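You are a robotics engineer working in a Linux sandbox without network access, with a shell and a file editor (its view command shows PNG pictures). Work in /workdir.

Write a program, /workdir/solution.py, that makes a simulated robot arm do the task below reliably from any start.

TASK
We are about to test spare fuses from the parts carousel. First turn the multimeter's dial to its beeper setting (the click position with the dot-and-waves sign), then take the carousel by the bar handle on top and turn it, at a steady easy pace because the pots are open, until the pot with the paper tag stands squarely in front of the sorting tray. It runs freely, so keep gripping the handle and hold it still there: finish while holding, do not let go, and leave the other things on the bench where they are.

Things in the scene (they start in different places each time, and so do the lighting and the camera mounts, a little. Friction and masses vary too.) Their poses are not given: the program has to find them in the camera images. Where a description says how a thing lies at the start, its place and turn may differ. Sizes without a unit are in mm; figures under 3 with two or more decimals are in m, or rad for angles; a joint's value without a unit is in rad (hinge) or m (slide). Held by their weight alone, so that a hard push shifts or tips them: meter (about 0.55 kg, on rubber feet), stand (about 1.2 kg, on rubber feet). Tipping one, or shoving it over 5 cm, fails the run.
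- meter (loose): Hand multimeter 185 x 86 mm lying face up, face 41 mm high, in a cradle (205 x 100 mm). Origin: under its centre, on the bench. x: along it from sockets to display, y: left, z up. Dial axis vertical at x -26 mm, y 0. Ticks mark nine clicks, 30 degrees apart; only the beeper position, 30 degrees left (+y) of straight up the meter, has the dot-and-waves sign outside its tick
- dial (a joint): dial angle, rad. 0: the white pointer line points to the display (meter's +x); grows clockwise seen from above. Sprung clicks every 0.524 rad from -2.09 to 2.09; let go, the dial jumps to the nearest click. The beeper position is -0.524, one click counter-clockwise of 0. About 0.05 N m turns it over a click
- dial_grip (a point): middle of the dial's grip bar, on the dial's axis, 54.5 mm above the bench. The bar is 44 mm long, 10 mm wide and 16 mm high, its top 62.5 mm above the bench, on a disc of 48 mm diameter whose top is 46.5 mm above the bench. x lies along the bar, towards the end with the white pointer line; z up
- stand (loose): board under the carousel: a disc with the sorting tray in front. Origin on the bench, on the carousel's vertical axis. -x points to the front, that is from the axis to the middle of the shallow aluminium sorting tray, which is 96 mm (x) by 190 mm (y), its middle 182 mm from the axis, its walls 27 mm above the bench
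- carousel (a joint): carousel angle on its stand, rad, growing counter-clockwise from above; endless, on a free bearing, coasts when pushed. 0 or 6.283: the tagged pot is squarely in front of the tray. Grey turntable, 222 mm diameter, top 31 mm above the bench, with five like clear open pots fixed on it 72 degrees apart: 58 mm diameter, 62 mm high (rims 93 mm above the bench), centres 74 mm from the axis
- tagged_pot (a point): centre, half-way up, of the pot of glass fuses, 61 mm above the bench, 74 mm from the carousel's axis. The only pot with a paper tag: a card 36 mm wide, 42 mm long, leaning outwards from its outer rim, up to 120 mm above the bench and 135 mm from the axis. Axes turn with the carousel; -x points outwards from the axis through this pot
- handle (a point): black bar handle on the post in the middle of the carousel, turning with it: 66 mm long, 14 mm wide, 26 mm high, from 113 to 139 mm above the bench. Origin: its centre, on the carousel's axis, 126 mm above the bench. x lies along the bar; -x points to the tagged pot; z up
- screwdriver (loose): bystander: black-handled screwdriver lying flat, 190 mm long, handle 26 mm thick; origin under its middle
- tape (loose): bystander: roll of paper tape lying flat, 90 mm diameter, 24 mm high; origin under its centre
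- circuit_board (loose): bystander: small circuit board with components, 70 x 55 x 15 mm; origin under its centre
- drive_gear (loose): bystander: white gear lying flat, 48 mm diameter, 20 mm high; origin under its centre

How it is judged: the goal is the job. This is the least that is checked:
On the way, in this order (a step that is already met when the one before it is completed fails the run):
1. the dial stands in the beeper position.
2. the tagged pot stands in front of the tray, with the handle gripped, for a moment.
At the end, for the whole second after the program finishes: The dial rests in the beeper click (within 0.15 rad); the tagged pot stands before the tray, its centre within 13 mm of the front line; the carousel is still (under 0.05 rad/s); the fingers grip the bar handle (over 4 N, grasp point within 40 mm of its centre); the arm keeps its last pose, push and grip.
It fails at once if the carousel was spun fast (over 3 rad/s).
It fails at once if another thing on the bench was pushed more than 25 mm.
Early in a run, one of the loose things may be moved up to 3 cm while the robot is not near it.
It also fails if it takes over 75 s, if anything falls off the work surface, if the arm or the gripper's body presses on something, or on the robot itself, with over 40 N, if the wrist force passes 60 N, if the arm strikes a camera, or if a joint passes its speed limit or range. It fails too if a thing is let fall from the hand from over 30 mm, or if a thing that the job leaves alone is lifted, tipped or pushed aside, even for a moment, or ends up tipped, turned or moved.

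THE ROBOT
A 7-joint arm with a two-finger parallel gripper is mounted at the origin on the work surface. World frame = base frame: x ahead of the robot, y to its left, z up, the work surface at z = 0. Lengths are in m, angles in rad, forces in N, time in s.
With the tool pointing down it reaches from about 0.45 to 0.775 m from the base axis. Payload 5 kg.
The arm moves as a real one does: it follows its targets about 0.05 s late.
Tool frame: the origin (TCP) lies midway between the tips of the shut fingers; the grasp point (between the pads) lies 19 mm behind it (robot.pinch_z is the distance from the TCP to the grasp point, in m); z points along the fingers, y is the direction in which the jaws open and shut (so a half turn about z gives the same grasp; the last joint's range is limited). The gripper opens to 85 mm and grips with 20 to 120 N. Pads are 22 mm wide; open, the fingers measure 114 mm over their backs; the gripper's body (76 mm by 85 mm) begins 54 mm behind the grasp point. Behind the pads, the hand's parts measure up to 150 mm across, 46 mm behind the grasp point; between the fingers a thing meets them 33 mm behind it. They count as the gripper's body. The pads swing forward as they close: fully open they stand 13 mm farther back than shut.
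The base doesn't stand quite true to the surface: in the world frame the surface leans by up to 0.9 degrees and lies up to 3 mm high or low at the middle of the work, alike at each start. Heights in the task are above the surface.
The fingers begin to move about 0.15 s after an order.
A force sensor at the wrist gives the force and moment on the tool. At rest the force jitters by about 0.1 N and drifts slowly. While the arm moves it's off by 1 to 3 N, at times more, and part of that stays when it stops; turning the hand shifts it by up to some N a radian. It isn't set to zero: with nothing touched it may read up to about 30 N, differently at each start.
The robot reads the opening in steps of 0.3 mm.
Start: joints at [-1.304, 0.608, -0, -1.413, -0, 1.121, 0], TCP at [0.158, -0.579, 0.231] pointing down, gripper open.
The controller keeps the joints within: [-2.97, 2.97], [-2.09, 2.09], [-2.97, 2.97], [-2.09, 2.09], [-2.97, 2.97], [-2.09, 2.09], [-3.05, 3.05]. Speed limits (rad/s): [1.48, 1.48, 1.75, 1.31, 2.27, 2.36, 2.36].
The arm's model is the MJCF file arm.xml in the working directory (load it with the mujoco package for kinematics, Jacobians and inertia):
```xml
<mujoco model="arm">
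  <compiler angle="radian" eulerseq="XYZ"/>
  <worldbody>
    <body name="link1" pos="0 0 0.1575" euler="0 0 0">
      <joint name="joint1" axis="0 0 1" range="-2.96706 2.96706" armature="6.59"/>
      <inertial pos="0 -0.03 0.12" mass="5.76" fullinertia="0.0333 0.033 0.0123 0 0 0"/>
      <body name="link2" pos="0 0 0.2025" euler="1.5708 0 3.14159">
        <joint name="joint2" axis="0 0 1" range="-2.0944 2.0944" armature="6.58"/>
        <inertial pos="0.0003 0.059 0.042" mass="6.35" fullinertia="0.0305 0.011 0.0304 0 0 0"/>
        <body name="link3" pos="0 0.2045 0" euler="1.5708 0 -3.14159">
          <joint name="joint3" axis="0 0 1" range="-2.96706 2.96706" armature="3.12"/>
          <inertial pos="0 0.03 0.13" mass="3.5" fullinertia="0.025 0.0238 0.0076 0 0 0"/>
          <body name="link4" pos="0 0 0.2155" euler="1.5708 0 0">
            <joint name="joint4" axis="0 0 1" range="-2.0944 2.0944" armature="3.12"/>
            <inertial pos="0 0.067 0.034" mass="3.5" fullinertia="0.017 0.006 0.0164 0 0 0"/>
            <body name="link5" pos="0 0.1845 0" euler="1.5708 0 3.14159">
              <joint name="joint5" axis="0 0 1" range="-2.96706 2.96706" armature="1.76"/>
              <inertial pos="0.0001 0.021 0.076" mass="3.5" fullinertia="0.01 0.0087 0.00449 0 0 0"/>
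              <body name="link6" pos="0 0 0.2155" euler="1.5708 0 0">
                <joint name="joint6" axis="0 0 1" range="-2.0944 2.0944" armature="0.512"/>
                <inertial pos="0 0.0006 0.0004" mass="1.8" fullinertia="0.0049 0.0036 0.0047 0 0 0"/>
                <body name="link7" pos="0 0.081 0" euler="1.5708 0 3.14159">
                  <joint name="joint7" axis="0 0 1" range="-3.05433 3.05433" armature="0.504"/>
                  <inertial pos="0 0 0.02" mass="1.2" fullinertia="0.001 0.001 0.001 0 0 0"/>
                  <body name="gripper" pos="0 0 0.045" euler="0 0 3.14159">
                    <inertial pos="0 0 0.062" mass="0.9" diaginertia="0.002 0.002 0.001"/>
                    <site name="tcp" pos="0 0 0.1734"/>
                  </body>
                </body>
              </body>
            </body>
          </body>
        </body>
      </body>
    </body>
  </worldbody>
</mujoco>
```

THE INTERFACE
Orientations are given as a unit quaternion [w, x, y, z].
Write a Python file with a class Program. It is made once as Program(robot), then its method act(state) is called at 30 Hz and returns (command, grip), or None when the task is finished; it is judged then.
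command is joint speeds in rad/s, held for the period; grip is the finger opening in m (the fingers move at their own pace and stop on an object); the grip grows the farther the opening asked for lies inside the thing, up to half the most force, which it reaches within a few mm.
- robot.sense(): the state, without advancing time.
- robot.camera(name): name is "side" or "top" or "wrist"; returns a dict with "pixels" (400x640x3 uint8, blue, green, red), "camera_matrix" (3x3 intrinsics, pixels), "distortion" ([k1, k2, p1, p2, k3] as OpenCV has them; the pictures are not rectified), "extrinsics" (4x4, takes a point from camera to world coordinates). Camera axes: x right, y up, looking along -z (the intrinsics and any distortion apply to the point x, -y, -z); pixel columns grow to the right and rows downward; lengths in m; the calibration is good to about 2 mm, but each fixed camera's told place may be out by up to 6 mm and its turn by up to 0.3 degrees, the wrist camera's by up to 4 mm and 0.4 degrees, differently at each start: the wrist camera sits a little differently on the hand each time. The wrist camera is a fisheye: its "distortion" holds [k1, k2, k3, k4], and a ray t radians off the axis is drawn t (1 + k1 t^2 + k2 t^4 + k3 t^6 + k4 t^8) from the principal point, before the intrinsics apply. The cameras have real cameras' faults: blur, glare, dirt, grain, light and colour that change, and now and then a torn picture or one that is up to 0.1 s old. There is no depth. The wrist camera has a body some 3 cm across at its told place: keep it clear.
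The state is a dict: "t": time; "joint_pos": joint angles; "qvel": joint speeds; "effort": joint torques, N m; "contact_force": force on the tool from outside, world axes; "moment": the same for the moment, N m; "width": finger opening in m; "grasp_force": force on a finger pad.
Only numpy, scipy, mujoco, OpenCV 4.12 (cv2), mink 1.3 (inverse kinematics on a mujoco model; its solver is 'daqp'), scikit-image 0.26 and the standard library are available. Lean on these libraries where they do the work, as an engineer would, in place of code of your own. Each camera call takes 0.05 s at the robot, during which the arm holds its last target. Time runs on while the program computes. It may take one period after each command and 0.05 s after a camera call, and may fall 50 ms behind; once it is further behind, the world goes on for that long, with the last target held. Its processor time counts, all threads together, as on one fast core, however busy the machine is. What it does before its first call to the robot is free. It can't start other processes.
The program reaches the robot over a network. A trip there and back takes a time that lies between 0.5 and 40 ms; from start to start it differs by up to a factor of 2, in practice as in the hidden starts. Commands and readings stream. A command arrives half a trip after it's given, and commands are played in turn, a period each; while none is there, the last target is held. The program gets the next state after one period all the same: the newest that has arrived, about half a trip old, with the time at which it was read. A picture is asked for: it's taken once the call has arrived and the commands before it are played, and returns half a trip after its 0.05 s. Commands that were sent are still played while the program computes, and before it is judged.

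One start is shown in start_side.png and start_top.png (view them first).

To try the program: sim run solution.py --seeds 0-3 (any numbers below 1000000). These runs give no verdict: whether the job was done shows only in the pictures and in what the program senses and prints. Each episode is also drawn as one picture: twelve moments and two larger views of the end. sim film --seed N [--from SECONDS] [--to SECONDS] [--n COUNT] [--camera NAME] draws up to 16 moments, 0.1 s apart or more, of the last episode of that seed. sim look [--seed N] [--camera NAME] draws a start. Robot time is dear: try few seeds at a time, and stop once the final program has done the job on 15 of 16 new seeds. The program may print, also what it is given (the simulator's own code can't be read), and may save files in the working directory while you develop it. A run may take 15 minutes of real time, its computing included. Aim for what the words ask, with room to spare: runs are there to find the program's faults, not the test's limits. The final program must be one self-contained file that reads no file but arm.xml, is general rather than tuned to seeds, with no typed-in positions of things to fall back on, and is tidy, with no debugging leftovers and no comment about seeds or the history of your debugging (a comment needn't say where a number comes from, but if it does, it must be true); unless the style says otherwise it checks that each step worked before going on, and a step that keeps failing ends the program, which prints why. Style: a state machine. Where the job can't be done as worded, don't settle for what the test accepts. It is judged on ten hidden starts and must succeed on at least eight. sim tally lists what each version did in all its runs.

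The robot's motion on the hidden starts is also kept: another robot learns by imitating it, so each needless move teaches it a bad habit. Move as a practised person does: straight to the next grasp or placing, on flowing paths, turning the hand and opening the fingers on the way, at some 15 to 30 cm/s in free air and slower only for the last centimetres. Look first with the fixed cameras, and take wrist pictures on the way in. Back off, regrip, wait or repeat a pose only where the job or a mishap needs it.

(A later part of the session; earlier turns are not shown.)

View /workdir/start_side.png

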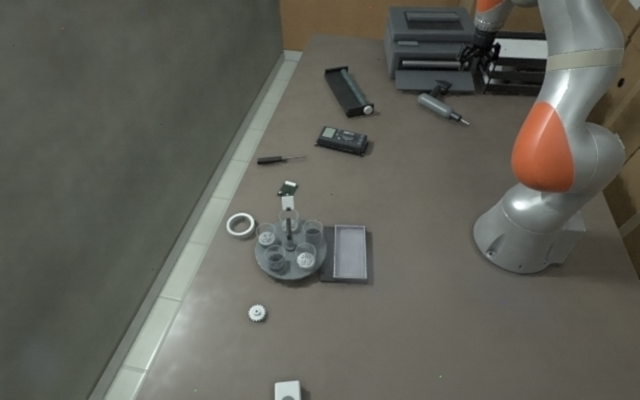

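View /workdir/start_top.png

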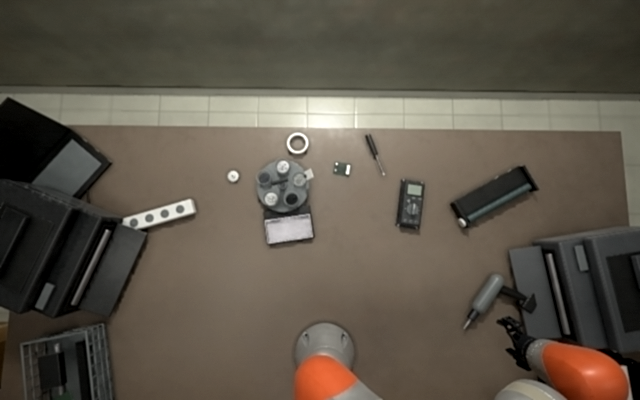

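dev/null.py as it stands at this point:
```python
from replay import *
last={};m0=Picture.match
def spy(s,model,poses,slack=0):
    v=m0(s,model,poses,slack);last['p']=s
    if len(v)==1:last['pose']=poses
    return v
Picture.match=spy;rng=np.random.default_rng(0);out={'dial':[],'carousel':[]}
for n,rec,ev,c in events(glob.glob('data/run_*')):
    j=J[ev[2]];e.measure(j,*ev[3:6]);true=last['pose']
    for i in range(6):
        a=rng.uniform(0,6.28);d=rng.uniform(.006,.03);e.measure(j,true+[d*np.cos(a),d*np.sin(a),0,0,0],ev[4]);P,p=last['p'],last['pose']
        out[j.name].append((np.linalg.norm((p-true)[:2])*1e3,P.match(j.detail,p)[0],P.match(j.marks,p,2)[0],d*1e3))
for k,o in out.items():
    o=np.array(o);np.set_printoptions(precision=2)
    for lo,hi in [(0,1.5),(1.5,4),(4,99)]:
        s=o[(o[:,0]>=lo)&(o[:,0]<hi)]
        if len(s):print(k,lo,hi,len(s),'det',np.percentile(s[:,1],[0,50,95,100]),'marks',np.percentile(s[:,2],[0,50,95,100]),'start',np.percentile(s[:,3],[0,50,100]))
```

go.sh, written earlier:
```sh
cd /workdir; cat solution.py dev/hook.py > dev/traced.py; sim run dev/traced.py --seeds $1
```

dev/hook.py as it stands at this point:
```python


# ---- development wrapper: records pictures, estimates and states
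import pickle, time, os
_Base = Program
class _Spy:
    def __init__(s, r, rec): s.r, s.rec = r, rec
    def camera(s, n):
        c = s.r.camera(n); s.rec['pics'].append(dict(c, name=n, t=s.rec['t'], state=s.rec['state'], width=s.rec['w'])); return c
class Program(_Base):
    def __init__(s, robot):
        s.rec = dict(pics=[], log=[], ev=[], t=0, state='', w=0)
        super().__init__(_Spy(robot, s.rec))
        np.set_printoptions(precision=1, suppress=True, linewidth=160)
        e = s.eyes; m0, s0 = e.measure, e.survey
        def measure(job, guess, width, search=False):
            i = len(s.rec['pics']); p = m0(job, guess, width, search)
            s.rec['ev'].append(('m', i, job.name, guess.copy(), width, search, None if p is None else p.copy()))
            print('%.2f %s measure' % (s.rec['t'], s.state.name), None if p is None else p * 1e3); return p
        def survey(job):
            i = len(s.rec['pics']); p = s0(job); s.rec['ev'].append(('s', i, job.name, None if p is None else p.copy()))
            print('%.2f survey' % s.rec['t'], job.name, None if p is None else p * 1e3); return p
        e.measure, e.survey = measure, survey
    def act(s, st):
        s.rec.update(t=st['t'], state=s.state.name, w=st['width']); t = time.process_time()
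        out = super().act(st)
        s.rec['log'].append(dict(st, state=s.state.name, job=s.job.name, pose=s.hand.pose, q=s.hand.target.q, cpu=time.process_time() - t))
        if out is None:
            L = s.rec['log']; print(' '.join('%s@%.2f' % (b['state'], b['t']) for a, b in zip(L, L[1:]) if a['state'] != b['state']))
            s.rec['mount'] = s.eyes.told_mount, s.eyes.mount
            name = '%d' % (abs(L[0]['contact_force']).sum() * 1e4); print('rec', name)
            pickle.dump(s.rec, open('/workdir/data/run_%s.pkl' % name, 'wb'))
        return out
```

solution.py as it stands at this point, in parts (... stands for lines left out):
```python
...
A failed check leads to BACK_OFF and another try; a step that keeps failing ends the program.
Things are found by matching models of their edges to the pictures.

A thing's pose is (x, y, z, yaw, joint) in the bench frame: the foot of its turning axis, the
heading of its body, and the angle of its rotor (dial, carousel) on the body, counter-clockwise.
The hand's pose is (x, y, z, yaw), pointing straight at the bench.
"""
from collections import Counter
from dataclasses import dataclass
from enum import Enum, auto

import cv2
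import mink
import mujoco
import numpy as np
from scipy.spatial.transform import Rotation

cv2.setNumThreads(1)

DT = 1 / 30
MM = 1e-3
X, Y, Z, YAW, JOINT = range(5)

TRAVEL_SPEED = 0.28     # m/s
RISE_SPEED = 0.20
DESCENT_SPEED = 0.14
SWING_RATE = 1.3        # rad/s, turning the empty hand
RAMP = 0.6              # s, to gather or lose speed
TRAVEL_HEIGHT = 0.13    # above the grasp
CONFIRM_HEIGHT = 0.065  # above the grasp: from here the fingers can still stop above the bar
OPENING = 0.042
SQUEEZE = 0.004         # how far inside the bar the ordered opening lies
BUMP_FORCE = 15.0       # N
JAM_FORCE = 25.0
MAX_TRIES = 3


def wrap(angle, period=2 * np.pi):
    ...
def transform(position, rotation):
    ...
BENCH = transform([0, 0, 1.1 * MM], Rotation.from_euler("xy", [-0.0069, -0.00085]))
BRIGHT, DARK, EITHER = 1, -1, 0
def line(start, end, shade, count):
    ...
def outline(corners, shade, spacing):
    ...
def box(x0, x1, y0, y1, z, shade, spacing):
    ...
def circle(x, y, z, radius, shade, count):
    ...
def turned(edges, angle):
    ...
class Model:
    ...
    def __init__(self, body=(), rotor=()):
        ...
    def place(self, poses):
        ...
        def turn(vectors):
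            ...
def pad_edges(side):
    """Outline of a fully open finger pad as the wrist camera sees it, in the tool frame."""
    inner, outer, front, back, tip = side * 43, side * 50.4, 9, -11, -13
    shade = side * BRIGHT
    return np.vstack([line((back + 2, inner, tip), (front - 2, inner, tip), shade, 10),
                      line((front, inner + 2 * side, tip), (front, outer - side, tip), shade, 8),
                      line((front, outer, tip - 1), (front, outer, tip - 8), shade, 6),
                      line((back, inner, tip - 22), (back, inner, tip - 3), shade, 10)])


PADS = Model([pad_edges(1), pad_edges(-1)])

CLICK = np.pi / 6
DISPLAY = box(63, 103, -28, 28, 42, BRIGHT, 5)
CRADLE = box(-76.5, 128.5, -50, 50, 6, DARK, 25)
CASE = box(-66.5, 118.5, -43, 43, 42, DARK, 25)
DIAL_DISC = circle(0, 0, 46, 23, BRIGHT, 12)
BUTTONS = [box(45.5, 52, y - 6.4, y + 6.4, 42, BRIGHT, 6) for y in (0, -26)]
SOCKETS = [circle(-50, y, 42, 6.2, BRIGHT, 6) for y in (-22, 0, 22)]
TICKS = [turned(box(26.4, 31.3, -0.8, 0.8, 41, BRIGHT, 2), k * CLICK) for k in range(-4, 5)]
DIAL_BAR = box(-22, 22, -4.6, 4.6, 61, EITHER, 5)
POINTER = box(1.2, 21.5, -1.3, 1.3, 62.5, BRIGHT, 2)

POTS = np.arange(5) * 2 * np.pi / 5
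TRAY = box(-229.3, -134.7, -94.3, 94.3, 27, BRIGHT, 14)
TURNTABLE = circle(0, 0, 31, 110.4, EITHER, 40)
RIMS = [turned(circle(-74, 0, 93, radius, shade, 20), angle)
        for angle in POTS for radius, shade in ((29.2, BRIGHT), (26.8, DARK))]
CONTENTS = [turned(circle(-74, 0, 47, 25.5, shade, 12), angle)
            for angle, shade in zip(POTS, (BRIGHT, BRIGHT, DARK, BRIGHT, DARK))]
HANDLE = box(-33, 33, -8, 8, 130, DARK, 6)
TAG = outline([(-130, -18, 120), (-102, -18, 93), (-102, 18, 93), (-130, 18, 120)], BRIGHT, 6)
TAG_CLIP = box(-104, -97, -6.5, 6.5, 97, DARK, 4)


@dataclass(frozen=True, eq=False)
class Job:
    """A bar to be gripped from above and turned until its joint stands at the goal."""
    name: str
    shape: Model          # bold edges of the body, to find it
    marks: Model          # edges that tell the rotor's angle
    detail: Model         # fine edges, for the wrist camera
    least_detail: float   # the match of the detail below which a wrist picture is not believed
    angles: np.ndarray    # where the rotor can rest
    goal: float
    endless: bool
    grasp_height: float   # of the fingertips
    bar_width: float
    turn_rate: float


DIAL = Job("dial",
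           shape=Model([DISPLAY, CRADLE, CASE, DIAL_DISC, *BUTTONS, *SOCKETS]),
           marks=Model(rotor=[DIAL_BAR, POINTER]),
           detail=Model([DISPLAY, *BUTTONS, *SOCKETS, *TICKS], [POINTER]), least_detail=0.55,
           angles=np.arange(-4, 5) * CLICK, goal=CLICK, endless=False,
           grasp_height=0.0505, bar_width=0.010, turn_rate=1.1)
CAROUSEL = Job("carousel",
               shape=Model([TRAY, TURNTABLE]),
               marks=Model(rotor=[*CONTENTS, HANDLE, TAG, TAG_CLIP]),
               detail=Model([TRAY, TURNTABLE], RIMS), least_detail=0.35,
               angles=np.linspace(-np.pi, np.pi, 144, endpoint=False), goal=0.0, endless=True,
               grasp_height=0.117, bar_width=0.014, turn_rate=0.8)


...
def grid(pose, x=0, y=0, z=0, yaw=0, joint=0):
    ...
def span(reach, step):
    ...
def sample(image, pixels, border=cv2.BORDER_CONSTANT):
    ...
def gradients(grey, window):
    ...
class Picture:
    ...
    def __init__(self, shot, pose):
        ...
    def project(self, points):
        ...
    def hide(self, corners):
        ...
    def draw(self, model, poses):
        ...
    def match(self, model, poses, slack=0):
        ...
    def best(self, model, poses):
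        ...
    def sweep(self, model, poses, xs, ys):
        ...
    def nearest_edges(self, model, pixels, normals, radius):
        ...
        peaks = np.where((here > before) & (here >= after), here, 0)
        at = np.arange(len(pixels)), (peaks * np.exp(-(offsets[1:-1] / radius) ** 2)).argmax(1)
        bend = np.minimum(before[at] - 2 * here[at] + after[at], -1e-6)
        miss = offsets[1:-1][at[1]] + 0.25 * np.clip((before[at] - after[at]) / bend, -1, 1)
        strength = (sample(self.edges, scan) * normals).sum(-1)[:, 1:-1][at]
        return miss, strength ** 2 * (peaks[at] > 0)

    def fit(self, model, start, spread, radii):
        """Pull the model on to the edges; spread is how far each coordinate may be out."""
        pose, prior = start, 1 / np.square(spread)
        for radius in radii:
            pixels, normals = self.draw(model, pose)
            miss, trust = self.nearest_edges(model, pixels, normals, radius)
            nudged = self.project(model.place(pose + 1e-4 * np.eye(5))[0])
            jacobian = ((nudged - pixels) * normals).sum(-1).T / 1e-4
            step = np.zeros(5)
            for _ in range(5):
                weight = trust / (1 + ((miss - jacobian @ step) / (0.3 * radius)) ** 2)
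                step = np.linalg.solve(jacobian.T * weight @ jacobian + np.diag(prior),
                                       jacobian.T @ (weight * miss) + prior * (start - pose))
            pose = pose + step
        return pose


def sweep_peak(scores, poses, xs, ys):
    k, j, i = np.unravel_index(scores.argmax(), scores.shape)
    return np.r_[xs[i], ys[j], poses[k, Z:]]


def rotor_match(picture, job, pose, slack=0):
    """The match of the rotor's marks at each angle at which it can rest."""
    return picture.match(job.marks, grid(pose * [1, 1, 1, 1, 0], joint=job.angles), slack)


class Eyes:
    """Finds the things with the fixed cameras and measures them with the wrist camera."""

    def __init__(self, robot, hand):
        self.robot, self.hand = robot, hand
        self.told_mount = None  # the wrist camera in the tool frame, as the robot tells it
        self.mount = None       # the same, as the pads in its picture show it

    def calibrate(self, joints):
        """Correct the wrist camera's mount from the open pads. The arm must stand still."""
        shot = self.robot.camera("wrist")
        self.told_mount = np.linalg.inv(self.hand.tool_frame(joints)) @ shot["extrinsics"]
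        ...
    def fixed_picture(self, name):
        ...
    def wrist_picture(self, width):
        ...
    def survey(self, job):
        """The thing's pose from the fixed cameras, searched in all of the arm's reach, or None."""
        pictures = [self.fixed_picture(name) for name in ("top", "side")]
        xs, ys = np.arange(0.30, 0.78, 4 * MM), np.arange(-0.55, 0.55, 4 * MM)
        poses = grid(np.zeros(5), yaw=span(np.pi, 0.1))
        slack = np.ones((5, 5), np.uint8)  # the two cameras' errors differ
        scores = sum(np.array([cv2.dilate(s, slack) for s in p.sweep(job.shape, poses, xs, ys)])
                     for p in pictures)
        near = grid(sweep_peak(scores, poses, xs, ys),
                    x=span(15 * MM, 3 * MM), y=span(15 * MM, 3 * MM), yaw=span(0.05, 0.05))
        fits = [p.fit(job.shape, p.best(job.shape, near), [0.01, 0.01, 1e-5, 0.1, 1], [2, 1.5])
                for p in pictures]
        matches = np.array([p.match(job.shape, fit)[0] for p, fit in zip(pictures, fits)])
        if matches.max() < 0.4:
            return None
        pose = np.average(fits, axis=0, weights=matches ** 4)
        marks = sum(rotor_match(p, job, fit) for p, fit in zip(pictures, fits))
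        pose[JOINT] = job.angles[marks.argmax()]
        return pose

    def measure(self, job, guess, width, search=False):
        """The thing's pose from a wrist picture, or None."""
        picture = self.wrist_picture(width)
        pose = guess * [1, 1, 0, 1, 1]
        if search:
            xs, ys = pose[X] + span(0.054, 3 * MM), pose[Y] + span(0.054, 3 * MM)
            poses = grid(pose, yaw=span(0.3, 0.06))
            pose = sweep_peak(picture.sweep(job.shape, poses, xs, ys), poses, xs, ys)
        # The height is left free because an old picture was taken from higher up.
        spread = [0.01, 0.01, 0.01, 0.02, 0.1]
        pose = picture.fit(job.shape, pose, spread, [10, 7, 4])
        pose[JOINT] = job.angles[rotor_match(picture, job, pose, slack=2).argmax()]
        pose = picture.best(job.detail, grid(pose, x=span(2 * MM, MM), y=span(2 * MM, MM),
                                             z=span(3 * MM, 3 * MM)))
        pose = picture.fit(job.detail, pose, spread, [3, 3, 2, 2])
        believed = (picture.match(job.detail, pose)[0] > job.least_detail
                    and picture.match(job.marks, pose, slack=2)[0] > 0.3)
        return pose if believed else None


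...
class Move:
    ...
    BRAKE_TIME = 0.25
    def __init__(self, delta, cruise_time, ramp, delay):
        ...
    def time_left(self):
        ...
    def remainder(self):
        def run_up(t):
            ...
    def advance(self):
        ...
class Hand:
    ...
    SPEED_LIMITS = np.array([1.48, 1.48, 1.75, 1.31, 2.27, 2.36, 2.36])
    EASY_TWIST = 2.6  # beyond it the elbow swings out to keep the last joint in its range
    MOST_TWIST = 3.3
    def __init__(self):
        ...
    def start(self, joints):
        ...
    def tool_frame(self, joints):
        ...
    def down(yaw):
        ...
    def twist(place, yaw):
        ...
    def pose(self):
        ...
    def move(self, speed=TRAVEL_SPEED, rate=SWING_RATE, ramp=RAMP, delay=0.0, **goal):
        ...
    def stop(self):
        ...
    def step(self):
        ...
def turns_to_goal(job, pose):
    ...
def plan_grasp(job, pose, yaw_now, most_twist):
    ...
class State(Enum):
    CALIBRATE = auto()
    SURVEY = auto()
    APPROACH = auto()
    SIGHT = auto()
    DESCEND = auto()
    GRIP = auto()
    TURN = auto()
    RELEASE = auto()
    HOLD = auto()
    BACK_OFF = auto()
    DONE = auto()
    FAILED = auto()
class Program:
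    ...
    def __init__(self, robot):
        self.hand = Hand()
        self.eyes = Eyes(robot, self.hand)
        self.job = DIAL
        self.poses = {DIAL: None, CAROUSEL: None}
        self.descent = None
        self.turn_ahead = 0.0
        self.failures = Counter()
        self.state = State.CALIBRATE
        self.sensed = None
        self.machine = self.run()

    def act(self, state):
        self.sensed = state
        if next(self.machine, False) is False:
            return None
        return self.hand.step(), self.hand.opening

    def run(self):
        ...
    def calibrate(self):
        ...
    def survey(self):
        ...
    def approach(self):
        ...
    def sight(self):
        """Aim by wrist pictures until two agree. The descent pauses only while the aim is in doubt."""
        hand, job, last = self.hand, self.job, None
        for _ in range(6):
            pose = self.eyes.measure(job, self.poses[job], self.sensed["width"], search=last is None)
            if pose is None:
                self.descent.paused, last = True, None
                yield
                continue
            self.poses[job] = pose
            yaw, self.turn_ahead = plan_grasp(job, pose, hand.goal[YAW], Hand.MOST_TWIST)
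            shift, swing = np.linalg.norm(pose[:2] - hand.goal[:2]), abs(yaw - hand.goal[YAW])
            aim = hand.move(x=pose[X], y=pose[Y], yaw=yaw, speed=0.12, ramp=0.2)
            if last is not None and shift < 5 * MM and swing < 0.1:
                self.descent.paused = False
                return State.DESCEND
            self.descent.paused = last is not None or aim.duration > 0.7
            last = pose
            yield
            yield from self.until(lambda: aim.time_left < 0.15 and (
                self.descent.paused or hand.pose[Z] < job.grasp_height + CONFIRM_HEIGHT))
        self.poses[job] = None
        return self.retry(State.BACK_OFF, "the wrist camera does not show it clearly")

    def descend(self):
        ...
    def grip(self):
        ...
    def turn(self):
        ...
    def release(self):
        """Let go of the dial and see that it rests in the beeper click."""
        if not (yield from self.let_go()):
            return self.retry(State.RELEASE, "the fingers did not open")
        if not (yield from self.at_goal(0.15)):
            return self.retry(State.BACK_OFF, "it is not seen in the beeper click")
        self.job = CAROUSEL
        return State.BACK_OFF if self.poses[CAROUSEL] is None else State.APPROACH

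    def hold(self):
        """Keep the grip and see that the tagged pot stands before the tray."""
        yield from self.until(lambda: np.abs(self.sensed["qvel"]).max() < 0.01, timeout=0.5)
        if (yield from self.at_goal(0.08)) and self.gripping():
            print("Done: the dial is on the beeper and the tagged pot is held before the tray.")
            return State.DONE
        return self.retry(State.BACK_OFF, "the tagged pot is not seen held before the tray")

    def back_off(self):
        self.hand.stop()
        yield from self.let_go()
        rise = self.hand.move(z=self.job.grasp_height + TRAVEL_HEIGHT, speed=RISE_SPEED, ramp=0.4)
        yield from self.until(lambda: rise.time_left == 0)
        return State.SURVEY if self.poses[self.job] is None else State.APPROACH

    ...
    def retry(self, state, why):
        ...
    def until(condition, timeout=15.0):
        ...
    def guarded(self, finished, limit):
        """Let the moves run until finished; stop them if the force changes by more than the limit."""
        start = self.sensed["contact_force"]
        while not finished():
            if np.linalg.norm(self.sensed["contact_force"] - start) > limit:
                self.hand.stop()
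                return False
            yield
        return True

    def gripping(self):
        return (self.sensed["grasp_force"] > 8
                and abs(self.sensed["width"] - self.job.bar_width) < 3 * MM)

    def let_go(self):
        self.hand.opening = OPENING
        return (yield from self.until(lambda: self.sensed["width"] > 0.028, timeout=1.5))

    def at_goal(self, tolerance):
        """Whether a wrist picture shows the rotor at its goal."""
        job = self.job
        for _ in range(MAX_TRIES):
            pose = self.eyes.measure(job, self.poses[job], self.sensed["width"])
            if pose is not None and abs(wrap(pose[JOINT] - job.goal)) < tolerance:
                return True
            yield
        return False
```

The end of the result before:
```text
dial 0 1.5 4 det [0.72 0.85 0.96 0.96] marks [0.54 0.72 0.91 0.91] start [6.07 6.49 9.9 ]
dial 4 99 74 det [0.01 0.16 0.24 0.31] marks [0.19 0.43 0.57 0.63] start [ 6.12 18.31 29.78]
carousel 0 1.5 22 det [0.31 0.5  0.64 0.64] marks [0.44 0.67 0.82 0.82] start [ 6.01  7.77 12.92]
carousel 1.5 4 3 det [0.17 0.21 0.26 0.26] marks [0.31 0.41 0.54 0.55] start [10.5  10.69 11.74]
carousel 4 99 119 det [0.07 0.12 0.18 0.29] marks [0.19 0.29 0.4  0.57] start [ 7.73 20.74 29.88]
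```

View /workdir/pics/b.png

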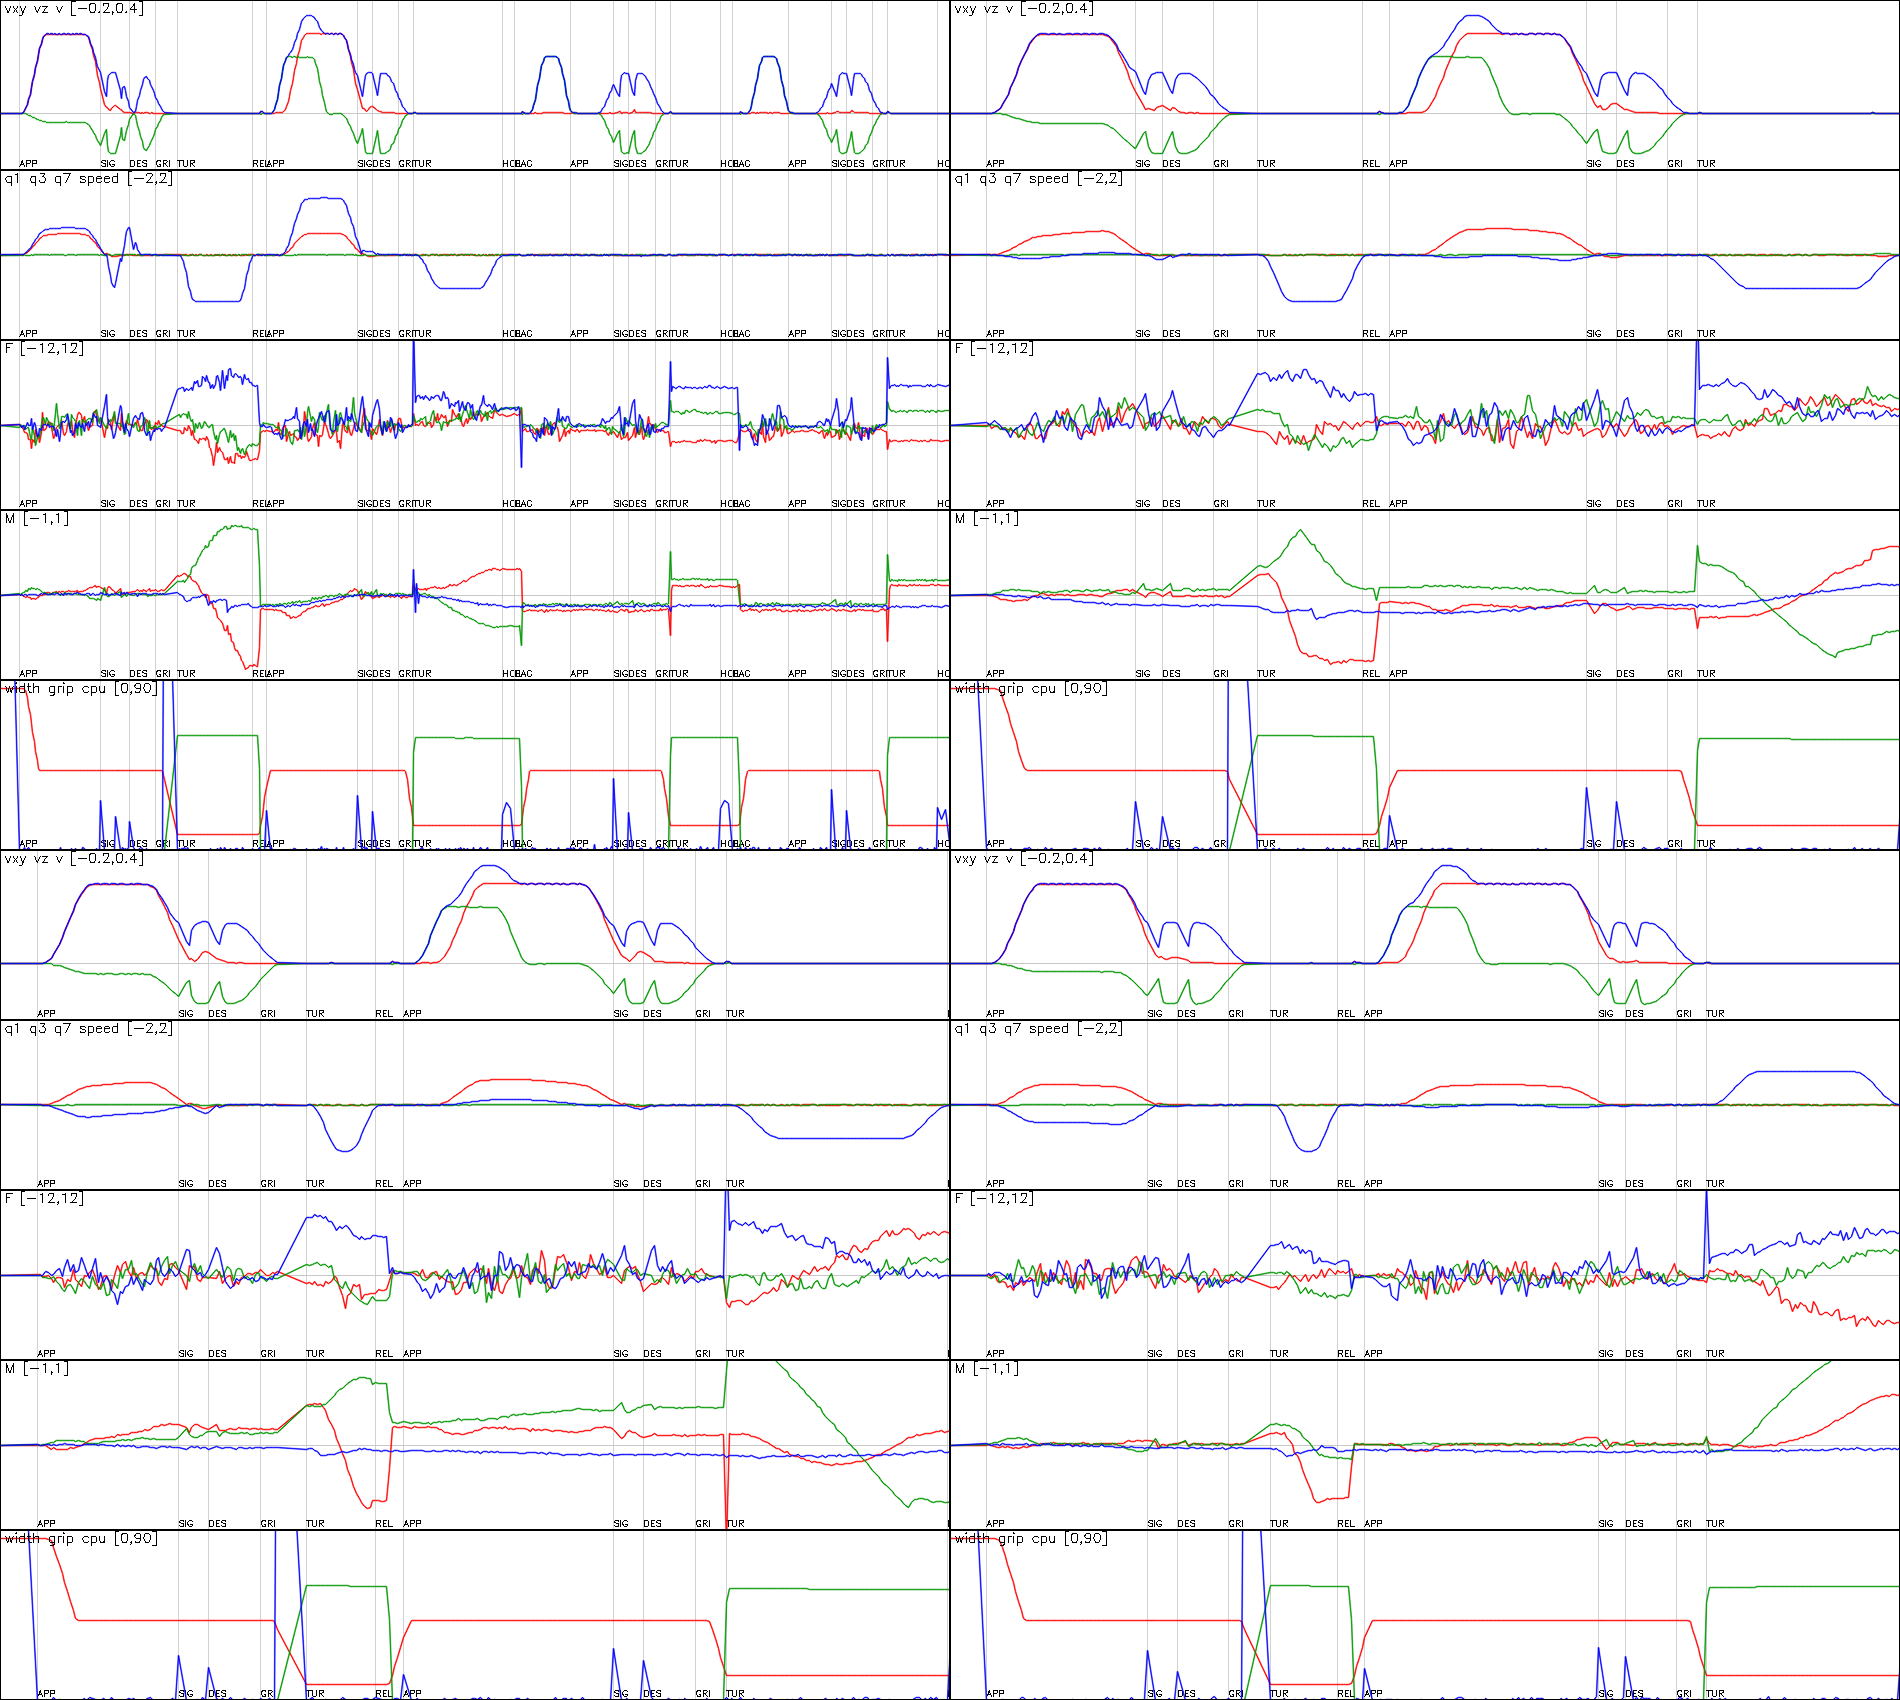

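```bash
cd /workdir; python - <<'E'
s=open('solution.py').read()
def rep(a,b):
    global s
    assert a in s,a
    s=s.replace(a,b)
def between(a,b,new):
    global s
    i=s.index(a);j=s.index(b,i);s=s[:i]+new+s[j:]
rep('import Counter','import Counter, deque')
rep('TRAVEL_SPEED = 0.28','TRAVEL_SPEED = 0.26');rep('RISE_SPEED = 0.20','RISE_SPEED = 0.17');rep('SQUEEZE = 0.004','SQUEEZE = 0.003')
between('    shape: Model ','    least_detail:','''    body: Model           # bold edges that do not turn with the rotor
    marks: Model          # edges that tell the rotor's angle
    shape: Model          # bold edges to look for once that angle is roughly known
    detail: Model         # fine edges, for the wrist camera
''')
between('DIAL = Job(','           marks=','''METER = Model([DISPLAY, CRADLE, CASE, DIAL_DISC, *BUTTONS, *SOCKETS])
DIAL = Job("dial",
           body=METER, shape=METER,
''')
rep('least_detail=0.55','least_detail=0.45');rep('least_detail=0.35','least_detail=0.25')
rep('''               shape=Model([TRAY, TURNTABLE]),
''','''               body=Model([TRAY, TURNTABLE]),
               shape=Model([TRAY, TURNTABLE], [*CONTENTS, HANDLE]),
''')
between('def rotor_match','class Eyes','''def rotor_match(picture, job, pose, slack=0):
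    """The match of the rotor's marks at each angle at which it can rest."""
    return picture.match(job.marks, grid(pose * [1, 1, 1, 1, 0], joint=job.angles), slack)


def fit_body(picture, job, guess):
    """The body's pose in a fixed camera's picture, whose calibration may be some mm out."""
    near = grid(guess, x=span(15 * MM, 3 * MM), y=span(15 * MM, 3 * MM), yaw=span(0.05, 0.05))
    return picture.fit(job.body, picture.best(job.body, near), [0.01, 0.01, 1e-5, 0.1, 1], [2, 1.5])


''')
between('        scores = sum(np.array([cv2.dilate','        if matches.max()','''        scores = sum(np.array([cv2.dilate(s, slack) for s in p.sweep(job.body, poses, xs, ys)])
                     for p in pictures)
        fits = [fit_body(p, job, sweep_peak(scores, poses, xs, ys)) for p in pictures]
        matches = np.array([p.match(job.body, fit)[0] for p, fit in zip(pictures, fits)])
''')
between('    def measure(','        believed =','''    def glance(self, job, guess):
        """The thing's pose from the side camera, which the arm does not block, or None."""
        picture = self.fixed_picture("side")
        pose = fit_body(picture, job, guess * [1, 1, 0, 1, 1])
        marks = rotor_match(picture, job, pose)
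        pose[JOINT] = job.angles[marks.argmax()]
        return pose if min(picture.match(job.body, pose)[0], marks.max()) > 0.3 else None

    def measure(self, job, guess, width):
        """The thing's pose from a wrist picture, searched for some cm around the guess, or None."""
        picture = self.wrist_picture(width)
        guess = guess * [1, 1, 0, 1, 1]
        xs, ys = guess[X] + span(0.054, 3 * MM), guess[Y] + span(0.054, 3 * MM)
        poses = grid(guess, yaw=span(0.3, 0.06))
        found = sweep_peak(picture.sweep(job.shape, poses, xs, ys), poses, xs, ys)
        # The height is left free because an old picture was taken from higher up.
        spread = [0.01, 0.01, 0.01, 0.02, 0.1 if job.endless else 0.001]
        pose = picture.best(job.shape, np.array([picture.fit(job.shape, start, spread, [10, 7, 4])
                                                 for start in (guess, found)]))
        # Glare can wash the marks out, so they overrule the guess only when clearly better.
        marks = rotor_match(picture, job, pose, slack=2)
        pose[JOINT] = job.angles[np.argmax(marks - 0.05 * np.abs(wrap(job.angles - guess[JOINT])))]
        pose = picture.best(job.detail, grid(pose, x=span(3 * MM, MM), y=span(3 * MM, MM),
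                                             z=span(3 * MM, 3 * MM)))
        pose = picture.fit(job.detail, pose, spread, [3, 3, 2, 2])
''')
rep('slack=2)[0] > 0.3','slack=2)[0] > 0.25')
rep('''self.eyes.measure(job, self.poses[job], self.sensed["width"], search=last is None)''','self.look_close()')
rep('''        self.sensed = None
''','''        self.sensed = None
        self.forces = deque(maxlen=3)
''')
rep('''        self.sensed = state
''','''        self.sensed = state
        self.forces.append(state["contact_force"])
''')
rep('start = self.sensed["contact_force"]','start = np.median(self.forces, axis=0)')
rep('np.linalg.norm(self.sensed["contact_force"] - start)','np.linalg.norm(np.median(self.forces, axis=0) - start)')
rep('self.at_goal(0.15)','self.at_goal(0.15, self.look_close)')
rep('self.at_goal(0.08)','self.at_goal(0.08, self.look_from_side, self.look_close)')
i=s.index('    def at_goal');s=s[:i]+'''    def look_close(self):
        return self.eyes.measure(self.job, self.poses[self.job], self.sensed["width"])

    def look_from_side(self):
        return self.eyes.glance(self.job, self.poses[self.job])

    def at_goal(self, tolerance, *looks):
        """Whether one of these looks shows the rotor at its goal."""
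        for look in looks * MAX_TRIES:
            pose = look()
            if pose is not None and abs(wrap(pose[JOINT] - self.job.goal)) < tolerance:
                return True
            yield
        return False
'''
open('solution.py','w').write(s)
h=open('dev/hook.py').read()
h=h.replace('width, search=False','width, search=None').replace('m0(job, guess, width, search)','m0(job, guess, width)')
h=h.replace("        e.measure, e.survey =","""        g0 = e.glance
        def glance(job, guess):
            i = len(s.rec['pics']); p = g0(job, guess); s.rec['ev'].append(('g', i, job.name, guess.copy(), p)); print('glance', None if p is None else p * 1e3); return p
        e.glance = glance
        e.measure, e.survey =""")
open('dev/hook.py','w').write(h)
E
sed -i 's/ev\[3:6\]/ev[3:5]/' dev/replay.py dev/null.py; python dev/replay.py 367348 176696 210919 61689; python dev/null.py
```

```text
367348 APPR dial OK  [  489.2  -321.5     0.4  -453.7 -1047.2] det 0.72 marks 0.54 alt 0.54  28ms
367348 SIGH dial OK  [ 489.  -321.4    0.4 -456.4 2094.4] det 0.69 marks 0.51 alt 0.51  27ms
367348 SIGH dial OK  [  489.   -321.5     0.5  -454.  -1047.2] det 0.69 marks 0.47 alt 0.46  21ms
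367348 RELE dial OK  [ 488.5 -321.8    0.1 -455.   523.5] det 0.92 marks 0.90 alt 0.44  22ms
367348 APPR caro OK  [  569.2    67.6     0.3    43.  -1205. ] det 0.50 marks 0.62 alt 0.37  38ms
367348 SIGH caro OK  [  568.7    67.4    -2.8    44.4 -1209.3] det 0.40 marks 0.56 alt 0.37  37ms
367348 TURN caro OK  [569.4  67.9   1.6 -13.4  53.1] det 0.34 marks 0.48 alt 0.38  37ms
367348 HOLD caro OK  [569.4  68.    1.7 -13.3  53.5] det 0.33 marks 0.48 alt 0.37  38ms
367348 HOLD caro OK  [569.5  67.8   1.6 -13.3  54.6] det 0.34 marks 0.48 alt 0.38  39ms
367348 APPR caro OK  [568.5  67.6  -2.7  38.7   6.3] det 0.46 marks 0.68 alt 0.39  38ms
367348 SIGH caro OK  [568.9  67.    0.2  46.3   3.7] det 0.39 marks 0.59 alt 0.38  38ms
367348 TURN caro OK  [569.5  67.3   1.7 -14.7  50.8] det 0.32 marks 0.47 alt 0.36  37ms
367348 HOLD caro OK  [569.5  67.3   1.7 -14.8  51.1] det 0.32 marks 0.47 alt 0.36  37ms
367348 HOLD caro OK  [569.5  67.3   1.8 -14.6  51.9] det 0.32 marks 0.47 alt 0.37  34ms
367348 APPR caro OK  [569.1  66.8  -0.8  36.8   4.5] det 0.44 marks 0.66 alt 0.40  34ms
367348 SIGH caro OK  [568.9  66.4   0.1  48.9  -4.4] det 0.40 marks 0.61 alt 0.40  37ms
367348 TURN caro OK  [569.6  66.8   1.8 -13.8  50.9] det 0.32 marks 0.47 alt 0.35  38ms
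367348 HOLD caro OK  [569.6  66.8   1.6 -13.8  51.3] det 0.32 marks 0.46 alt 0.35  40ms
367348 HOLD caro OK  [569.6  66.8   1.9 -13.8  51.8] det 0.31 marks 0.46 alt 0.35  40ms
176696 APPR dial OK  [ 401.8 -287.    -1.4  -57.8 -523.6] det 0.74 marks 0.77 alt 0.42  25ms
176696 SIGH dial OK  [ 401.8 -287.2   -0.9  -62.9 -523.6] det 0.95 marks 0.90 alt 0.37  22ms
176696 RELE dial OK  [ 402.  -287.2   -0.2  -62.   523.6] det 0.96 marks 0.90 alt 0.37  21ms
176696 APPR caro OK  [  505.5   168.1     1.1  -138.6 -1496.3] det 0.64 marks 0.82 alt 0.53  47ms
176696 SIGH caro OK  [  505.5   167.8     0.2  -140.2 -1496.2] det 0.58 marks 0.80 alt 0.55  40ms
176696 TURN caro OK  [ 505.6  168.2    0.3 -140.1    2.1] det 0.52 marks 0.66 alt 0.37  41ms
210919 APPR dial OK  [ 383.6 -325.1   -0.6 -354.     0. ] det 0.93 marks 0.92 alt 0.44  24ms
210919 SIGH dial OK  [ 383.4 -325.    -1.1 -361.     0. ] det 0.96 marks 0.94 alt 0.41  24ms
210919 RELE dial OK  [ 383.8 -325.1   -0.  -360.9  523.6] det 0.96 marks 0.88 alt 0.38  24ms
210919 APPR caro OK  [  536.6   137.9    -0.7  -487.  -1645.6] det 0.63 marks 0.74 alt 0.49  44ms
210919 SIGH caro OK  [  536.2   137.5    -0.9  -487.1 -1645.3] det 0.64 marks 0.72 alt 0.47  41ms
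210919 HOLD caro OK  [ 536.5  138.1    0.4 -487.2    1.9] det 0.54 marks 0.66 alt 0.34  41ms
61689 APPR dial OK  [ 534.  -364.1   -0.1   99.9   -0. ] det 0.94 marks 0.91 alt 0.39  24ms
61689 SIGH dial OK  [ 533.5 -364.3   -1.2   98.3   -0. ] det 0.96 marks 0.92 alt 0.39  25ms
61689 RELE dial OK  [ 533.9 -364.3   -0.3   95.6  523.6] det 0.96 marks 0.92 alt 0.38  25ms
61689 APPR caro OK  [ 619.   225.2    0.9  228.9 1412.9] det 0.61 marks 0.83 alt 0.42  41ms
61689 SIGH caro OK  [ 618.8  224.9    0.5  228.1 1413.6] det 0.58 marks 0.79 alt 0.41  40ms
61689 TURN caro OK  [618.6 225.2   0.2 230.3  -3.1] det 0.47 marks 0.47 alt 0.41  42ms
dial 0 1.5 78 det [0.69 0.95 0.96 0.96] marks [0.47 0.9  0.94 0.94] start [ 6.07 17.38 29.78]
carousel 0 1.5 144 det [0.3  0.42 0.64 0.64] marks [0.46 0.6  0.82 0.83] start [ 6.01 19.6  29.88]
```

```bash
cd /workdir; python - <<'E'
s=open('solution.py').read()
def rep(a,b):
    global s
    assert a in s,a
    s=s.replace(a,b)
def between(a,b,new):
    global s
    i=s.index(a);j=s.index(b,i);s=s[:i]+new+s[j:]
rep('''    def fit(self, model, start, spread, radii):
        """Pull the model on to the edges; spread is how far each coordinate may be out."""
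        pose, prior = start, 1 / np.square(spread)
''','''    def fit(self, model, pose, spread, radii, expected=None):
        """Pull the model on to the edges; spread is how far from the expected pose it may lie."""
        expected, prior = pose if expected is None else expected, 1 / np.square(spread)
''')
rep('prior * (start - pose)','prior * (expected - pose)')
rep('''        pose = picture.fit(job.detail, pose, spread, [3, 3, 2, 2])
''','''        # With the tray out of view, the stand keeps the yaw it was last seen with.
        expected = np.r_[pose[:3], guess[YAW], pose[JOINT]]
        pose = picture.fit(job.detail, pose, spread, [3, 3, 2, 2], expected)
''')
between('        if not (yield from self.at_goal(0.15','        self.job = CAROUSEL','''        miss = yield from self.miss(0.15, self.look_close)
        if miss is None or abs(miss) > 0.15:
            return self.retry(State.BACK_OFF, "it is not seen in the beeper click")
''')
between('        if (yield from self.at_goal(0.08','    def back_off','''        miss = yield from self.miss(0.08, self.look_from_side, self.look_close)
        if miss is None or abs(miss) > 0.3 or not self.gripping():
            return self.retry(State.BACK_OFF, "the tagged pot is not seen held before the tray")
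        if abs(miss) > 0.08:
            self.turn_ahead = -miss
            return self.retry(State.TURN, "the tagged pot does not stand square")
        print("Done: the dial is on the beeper and the tagged pot is held before the tray.")
        return State.DONE

''')
i=s.index('    def at_goal');s=s[:i]+'''    def miss(self, tolerance, *looks):
        """How far the rotor is past its goal, or None if unseen. A bad reading gets another look."""
        misses = []
        for look in looks * 2:
            pose = look()
            if pose is not None:
                misses.append(wrap(pose[JOINT] - self.job.goal))
                if abs(misses[-1]) <= tolerance:
                    break
            yield
        return min(misses, key=abs, default=None)
'''
open('solution.py','w').write(s)
E
python dev/replay.py 367348 | tail -14; bash dev/go.sh 4-11
```

```text
367348 SIGH caro OK  [  568.7    67.4    -2.8    44.3 -1209.2] det 0.40 marks 0.56 alt 0.37  41ms
367348 TURN caro OK  [569.5  67.7   1.4  42.6  -1.4] det 0.34 marks 0.47 alt 0.38  40ms
367348 HOLD caro OK  [569.5  67.8   1.5  42.6  -1.8] det 0.33 marks 0.48 alt 0.38  39ms
367348 HOLD caro OK  [569.5  67.7   1.5  42.6  -1. ] det 0.34 marks 0.48 alt 0.38  40ms
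367348 APPR caro OK  [568.5  67.6  -2.7  33.7  11.3] det 0.46 marks 0.67 alt 0.38  38ms
367348 SIGH caro OK  [568.9  67.    0.1  31.3  18.7] det 0.38 marks 0.58 alt 0.39  42ms
367348 TURN caro OK  [569.5  67.2   1.5  41.4  -4.5] det 0.32 marks 0.46 alt 0.36  43ms
367348 HOLD caro OK  [569.5  67.2   1.5  41.4  -4.5] det 0.32 marks 0.46 alt 0.37  36ms
367348 HOLD caro OK  [569.6  67.2   1.5  41.4  -4.6] det 0.31 marks 0.45 alt 0.36  37ms
367348 APPR caro OK  [569.1  66.8  -0.8  37.8   3.5] det 0.44 marks 0.66 alt 0.40  34ms
367348 SIGH caro OK  [569.   66.5  -0.   36.9   7. ] det 0.40 marks 0.60 alt 0.37  36ms
367348 TURN caro OK  [569.7  66.7   1.5  42.3  -4.2] det 0.32 marks 0.45 alt 0.36  38ms
367348 HOLD caro OK  [569.7  66.6   1.3  42.3  -4.3] det 0.31 marks 0.45 alt 0.37  37ms
367348 HOLD caro OK  [569.6  66.7   1.6  42.3  -4.3] det 0.31 marks 0.45 alt 0.37  39ms
seed 4: ran (13.87 s, 0.39 s of it while the program computed)
  peaks (forces smoothed over 0.04 s; joint_speed as a share of its limit): {'wrist_N': 8.68, 'joint_speed': 0.46}
  printed:
    0.00 survey dial [ 385.7 -219.6    0.   -56.3    0. ]
    2.54 SIGHT measure [ 387.3 -224.2   -0.6  -50.     0. ]
    2.88 SIGHT measure [ 387.3 -224.4   -0.9  -55.    -0. ]
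    3.70 survey carousel [  531.1    95.7     0.   -383.  -2574.4]
    5.19 RELEASE measure [ 387.7 -224.5   -0.1  -54.1  523.6]
    7.29 SIGHT measure [  532.2    93.9    -0.5  -381.5 -2589.8]
    7.65 SIGHT measure [  532.2    94.1    -0.5  -382.2 -2591.1]
    glance [ 529.5   95.8    0.  -380.5    0. ]
    Done: the dial is on the beeper and the tagged pot is held before the tray.
    APPROACH@0.44 SIGHT@2.54 DESCEND@2.88 GRIP@3.50 TURN@4.03 RELEASE@4.86 APPROACH@5.19 SIGHT@7.29 DESCEND@7.65 GRIP@8.28 TURN@8.65 DONE@12.52
    rec 189497
seed 5: ran (14.16 s, 0.41 s of it while the program computed)
  peaks (forces smoothed over 0.04 s; joint_speed as a share of its limit): {'wrist_N': 10.72, 'joint_speed': 0.46}
  printed:
    0.00 survey dial [  426.4  -210.2     0.   -176.3 -1047.2]
    2.67 SIGHT measure [  426.   -212.7    -1.2  -176.5 -1047.1]
    3.04 SIGHT measure [  426.   -212.7    -1.2  -178.5 -1047.1]
    3.87 survey carousel [ 633.9  119.3    0.  -496.7 1745.3]
    6.31 RELEASE measure [ 426.2 -212.8    0.2 -177.6  523.6]
    8.57 SIGHT measure [ 608.8  128.5    0.1 -506.3 1781.6]
    8.93 SIGHT measure [ 608.8  128.7    0.3 -503.5 1780.7]
    glance [ 608.1  132.9    0.  -497.1    0. ]
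    Done: the dial is on the beeper and the tagged pot is held before the tray.
    APPROACH@0.47 SIGHT@2.67 DESCEND@3.04 GRIP@3.67 TURN@4.17 RELEASE@5.97 APPROACH@6.31 SIGHT@8.57 DESCEND@8.93 GRIP@9.57 TURN@9.93 HOLD@12.77 DONE@12.80
    rec 186983
seed 6: ran (13.47 s, 0.35 s of it while the program computed)
  peaks (forces smoothed over 0.04 s; joint_speed as a share of its limit): {'wrist_N': 8.31, 'joint_speed': 0.46}
  printed:
    0.00 survey dial [ 554.3 -339.1    0.  -143.6    0. ]
    2.65 SIGHT measure [ 554.1 -339.8   -0.9 -131.1    0. ]
    3.01 SIGHT measure [ 553.8 -340.    -1.1 -135.7    0. ]
    3.83 survey carousel [ 625.4  240.5    0.   -41.4 1439.9]
    5.29 RELEASE measure [ 554.  -340.    -0.4 -135.3  523.6]
    8.29 SIGHT measure [ 626.5  238.2    1.3  -40.4 1460.3]
    8.66 SIGHT measure [ 626.6  238.    -2.9  -39.7 1454. ]
    glance [627.3 243.3   0.  -44.9   0. ]
    Done: the dial is on the beeper and the tagged pot is held before the tray.
    APPROACH@0.42 SIGHT@2.65 DESCEND@3.01 GRIP@3.63 TURN@4.12 RELEASE@4.96 APPROACH@5.29 SIGHT@8.29 DESCEND@8.66 GRIP@9.28 TURN@9.65 HOLD@12.08 DONE@12.12
    rec 229410
seed 7: ran (15.31 s, 0.39 s of it while the program computed)
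  peaks (forces smoothed over 0.04 s; joint_speed as a share of its limit): {'wrist_N': 8.15, 'joint_speed': 0.46}
  printed:
    0.00 survey dial [ 532.2 -271.8    0.  -136.1 -523.6]
    2.77 SIGHT measure [ 528.7 -273.8   -0.9 -123.8 -523.6]
    3.11 SIGHT measure [ 528.6 -273.7   -1.4 -126.9 -523.5]
    3.93 survey carousel [ 611.   117.7    0.   304.5 3010.7]
    5.92 RELEASE measure [ 529.2 -273.7   -0.3 -125.8  523.6]
    8.22 SIGHT measure [ 608.6  115.3    0.   301.2 2993.7]
    8.57 SIGHT measure [ 608.7  115.2   -0.7  303.  2990.2]
    glance [609.2 119.    0.  299.8   0. ]
    Done: the dial is on the beeper and the tagged pot is held before the tray.
    APPROACH@0.44 SIGHT@2.77 DESCEND@3.11 GRIP@3.73 TURN@4.26 RELEASE@5.59 APPROACH@5.92 SIGHT@8.22 DESCEND@8.57 GRIP@9.21 TURN@9.57 DONE@13.94
    rec 151503
seed 8: ran (16.16 s, 0.42 s of it while the program computed)
  peaks (forces smoothed over 0.04 s; joint_speed as a share of its limit): {'wrist_N': 9.38, 'joint_speed': 0.46}
  printed:
    0.00 survey dial [  408.6  -306.8     0.      3.4 -1047.2]
    2.33 SIGHT measure [  410.3  -297.9    -1.    -10.8 -1047.1]
    2.70 SIGHT measure [  410.4  -297.5    -1.4   -12.8 -1047.1]
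    3.53 survey carousel [ 554.3  202.5    0.  -395.6 3054.3]
    5.99 RELEASE measure [ 410.8 -297.5    0.3  -13.4  523.6]
    8.76 SIGHT measure [ 555.8  206.7   -0.3 -400.4 3050.8]
    9.12 SIGHT measure [ 555.8  206.8   -0.7 -398.2 3047.4]
    glance [ 552.7  200.4    0.  -399.2    0. ]
    Done: the dial is on the beeper and the tagged pot is held before the tray.
    APPROACH@0.47 SIGHT@2.33 DESCEND@2.70 GRIP@3.33 TURN@3.86 RELEASE@5.66 APPROACH@5.99 SIGHT@8.76 DESCEND@9.12 GRIP@9.76 TURN@10.12 DONE@14.79
    rec 104811
seed 9: ran (14.2 s, 0.44 s of it while the program computed)
  peaks (forces smoothed over 0.04 s; joint_speed as a share of its limit): {'wrist_N': 7.44, 'joint_speed': 0.73}
  printed:
    0.00 survey dial [ 504.8 -280.6    0.  -295.4 -523.6]
    2.69 SIGHT measure [ 499.  -291.    -0.7 -285.3 -523.5]
    3.02 SIGHT measure [ 498.8 -290.6   -0.9 -290.6 -523.5]
    3.84 survey carousel [  662.     84.7     0.    302.5 -2094.4]
    5.85 RELEASE measure [ 498.7 -290.9    0.1 -286.9  523.6]
    8.18 SIGHT measure [  656.6    76.3    -0.1   293.9 -2122.3]
    8.55 SIGHT measure [  656.8    76.      1.    295.  -2127.7]
    glance [656.9  89.    0.  297.4   0. ]
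    Done: the dial is on the beeper and the tagged pot is held before the tray.
    APPROACH@0.46 SIGHT@2.69 DESCEND@3.02 GRIP@3.64 TURN@4.18 RELEASE@5.52 APPROACH@5.85 SIGHT@8.18 DESCEND@8.55 GRIP@9.18 TURN@9.54 HOLD@12.81 DONE@12.84
    rec 183581
seed 10: ran (13.29 s, 0.42 s of it while the program computed)
  peaks (forces smoothed over 0.04 s; joint_speed as a share of its limit): {'wrist_N': 8.59, 'joint_speed': 0.47}
  printed:
    0.00 survey dial [ 426.7 -287.6    0.  -403.2 -523.6]
    2.47 SIGHT measure [ 426.3 -294.7   -0.8 -390.2 -523.6]
    2.80 SIGHT measure [ 426.2 -294.7   -0.7 -395.9 -523.5]
    3.63 survey carousel [  616.2   236.      0.    -60.6 -1090.8]
    5.63 RELEASE measure [ 426.2 -294.7   -0.3 -394.   523.6]
    8.57 SIGHT measure [  618.4   228.1     0.4   -77.6 -1094.1]
    8.93 SIGHT measure [  618.5   228.6     0.3   -75.1 -1095.6]
    glance [615.4 238.6   0.  -72.3   0. ]
    Done: the dial is on the beeper and the tagged pot is held before the tray.
    APPROACH@0.47 SIGHT@2.47 DESCEND@2.80 GRIP@3.43 TURN@3.97 RELEASE@5.30 APPROACH@5.63 SIGHT@8.57 DESCEND@8.93 GRIP@9.57 TURN@9.93 DONE@11.93
    rec 354943
seed 11: ran (14.02 s, 0.43 s of it while the program computed)
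  peaks (forces smoothed over 0.04 s; joint_speed as a share of its limit): {'wrist_N': 8.48, 'joint_speed': 0.74}
  printed:
    0.00 survey dial [ 422.5 -333.6    0.  -482.9    0. ]
    2.29 SIGHT measure [ 419.4 -333.2   -0.7 -466.9    0. ]
    2.65 SIGHT measure [ 419.3 -332.8   -1.5 -473.2    0.1]
    3.48 survey carousel [  534.9    33.5     0.    448.8 -2574.4]
    5.00 RELEASE measure [ 419.8 -333.1    0.2 -470.7  523.6]
    7.42 SIGHT measure [  530.5    34.2     0.2   443.8 -2593.7]
    7.79 SIGHT measure [  530.9    33.8     1.1   447.3 -2597.3]
    glance [536.8  32.6   0.  442.1   0. ]
    Done: the dial is on the beeper and the tagged pot is held before the tray.
    APPROACH@0.46 SIGHT@2.29 DESCEND@2.65 GRIP@3.28 TURN@3.83 RELEASE@4.67 APPROACH@5.00 SIGHT@7.42 DESCEND@7.79 GRIP@8.43 TURN@8.79 DONE@12.66
    rec 217171
seed 4 drawn, picture: /workdir/pics/film_25_4.png
seed 5 drawn, picture: /workdir/pics/film_25_5.png
seed 6 drawn, picture: /workdir/pics/film_25_6.png
seed 7 drawn, picture: /workdir/pics/film_25_7.png
seed 8 drawn, picture: /workdir/pics/film_25_8.png
seed 9 drawn, picture: /workdir/pics/film_25_9.png
seed 10 drawn, picture: /workdir/pics/film_25_10.png
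seed 11 drawn, picture: /workdir/pics/film_25_11.png
8 run
```

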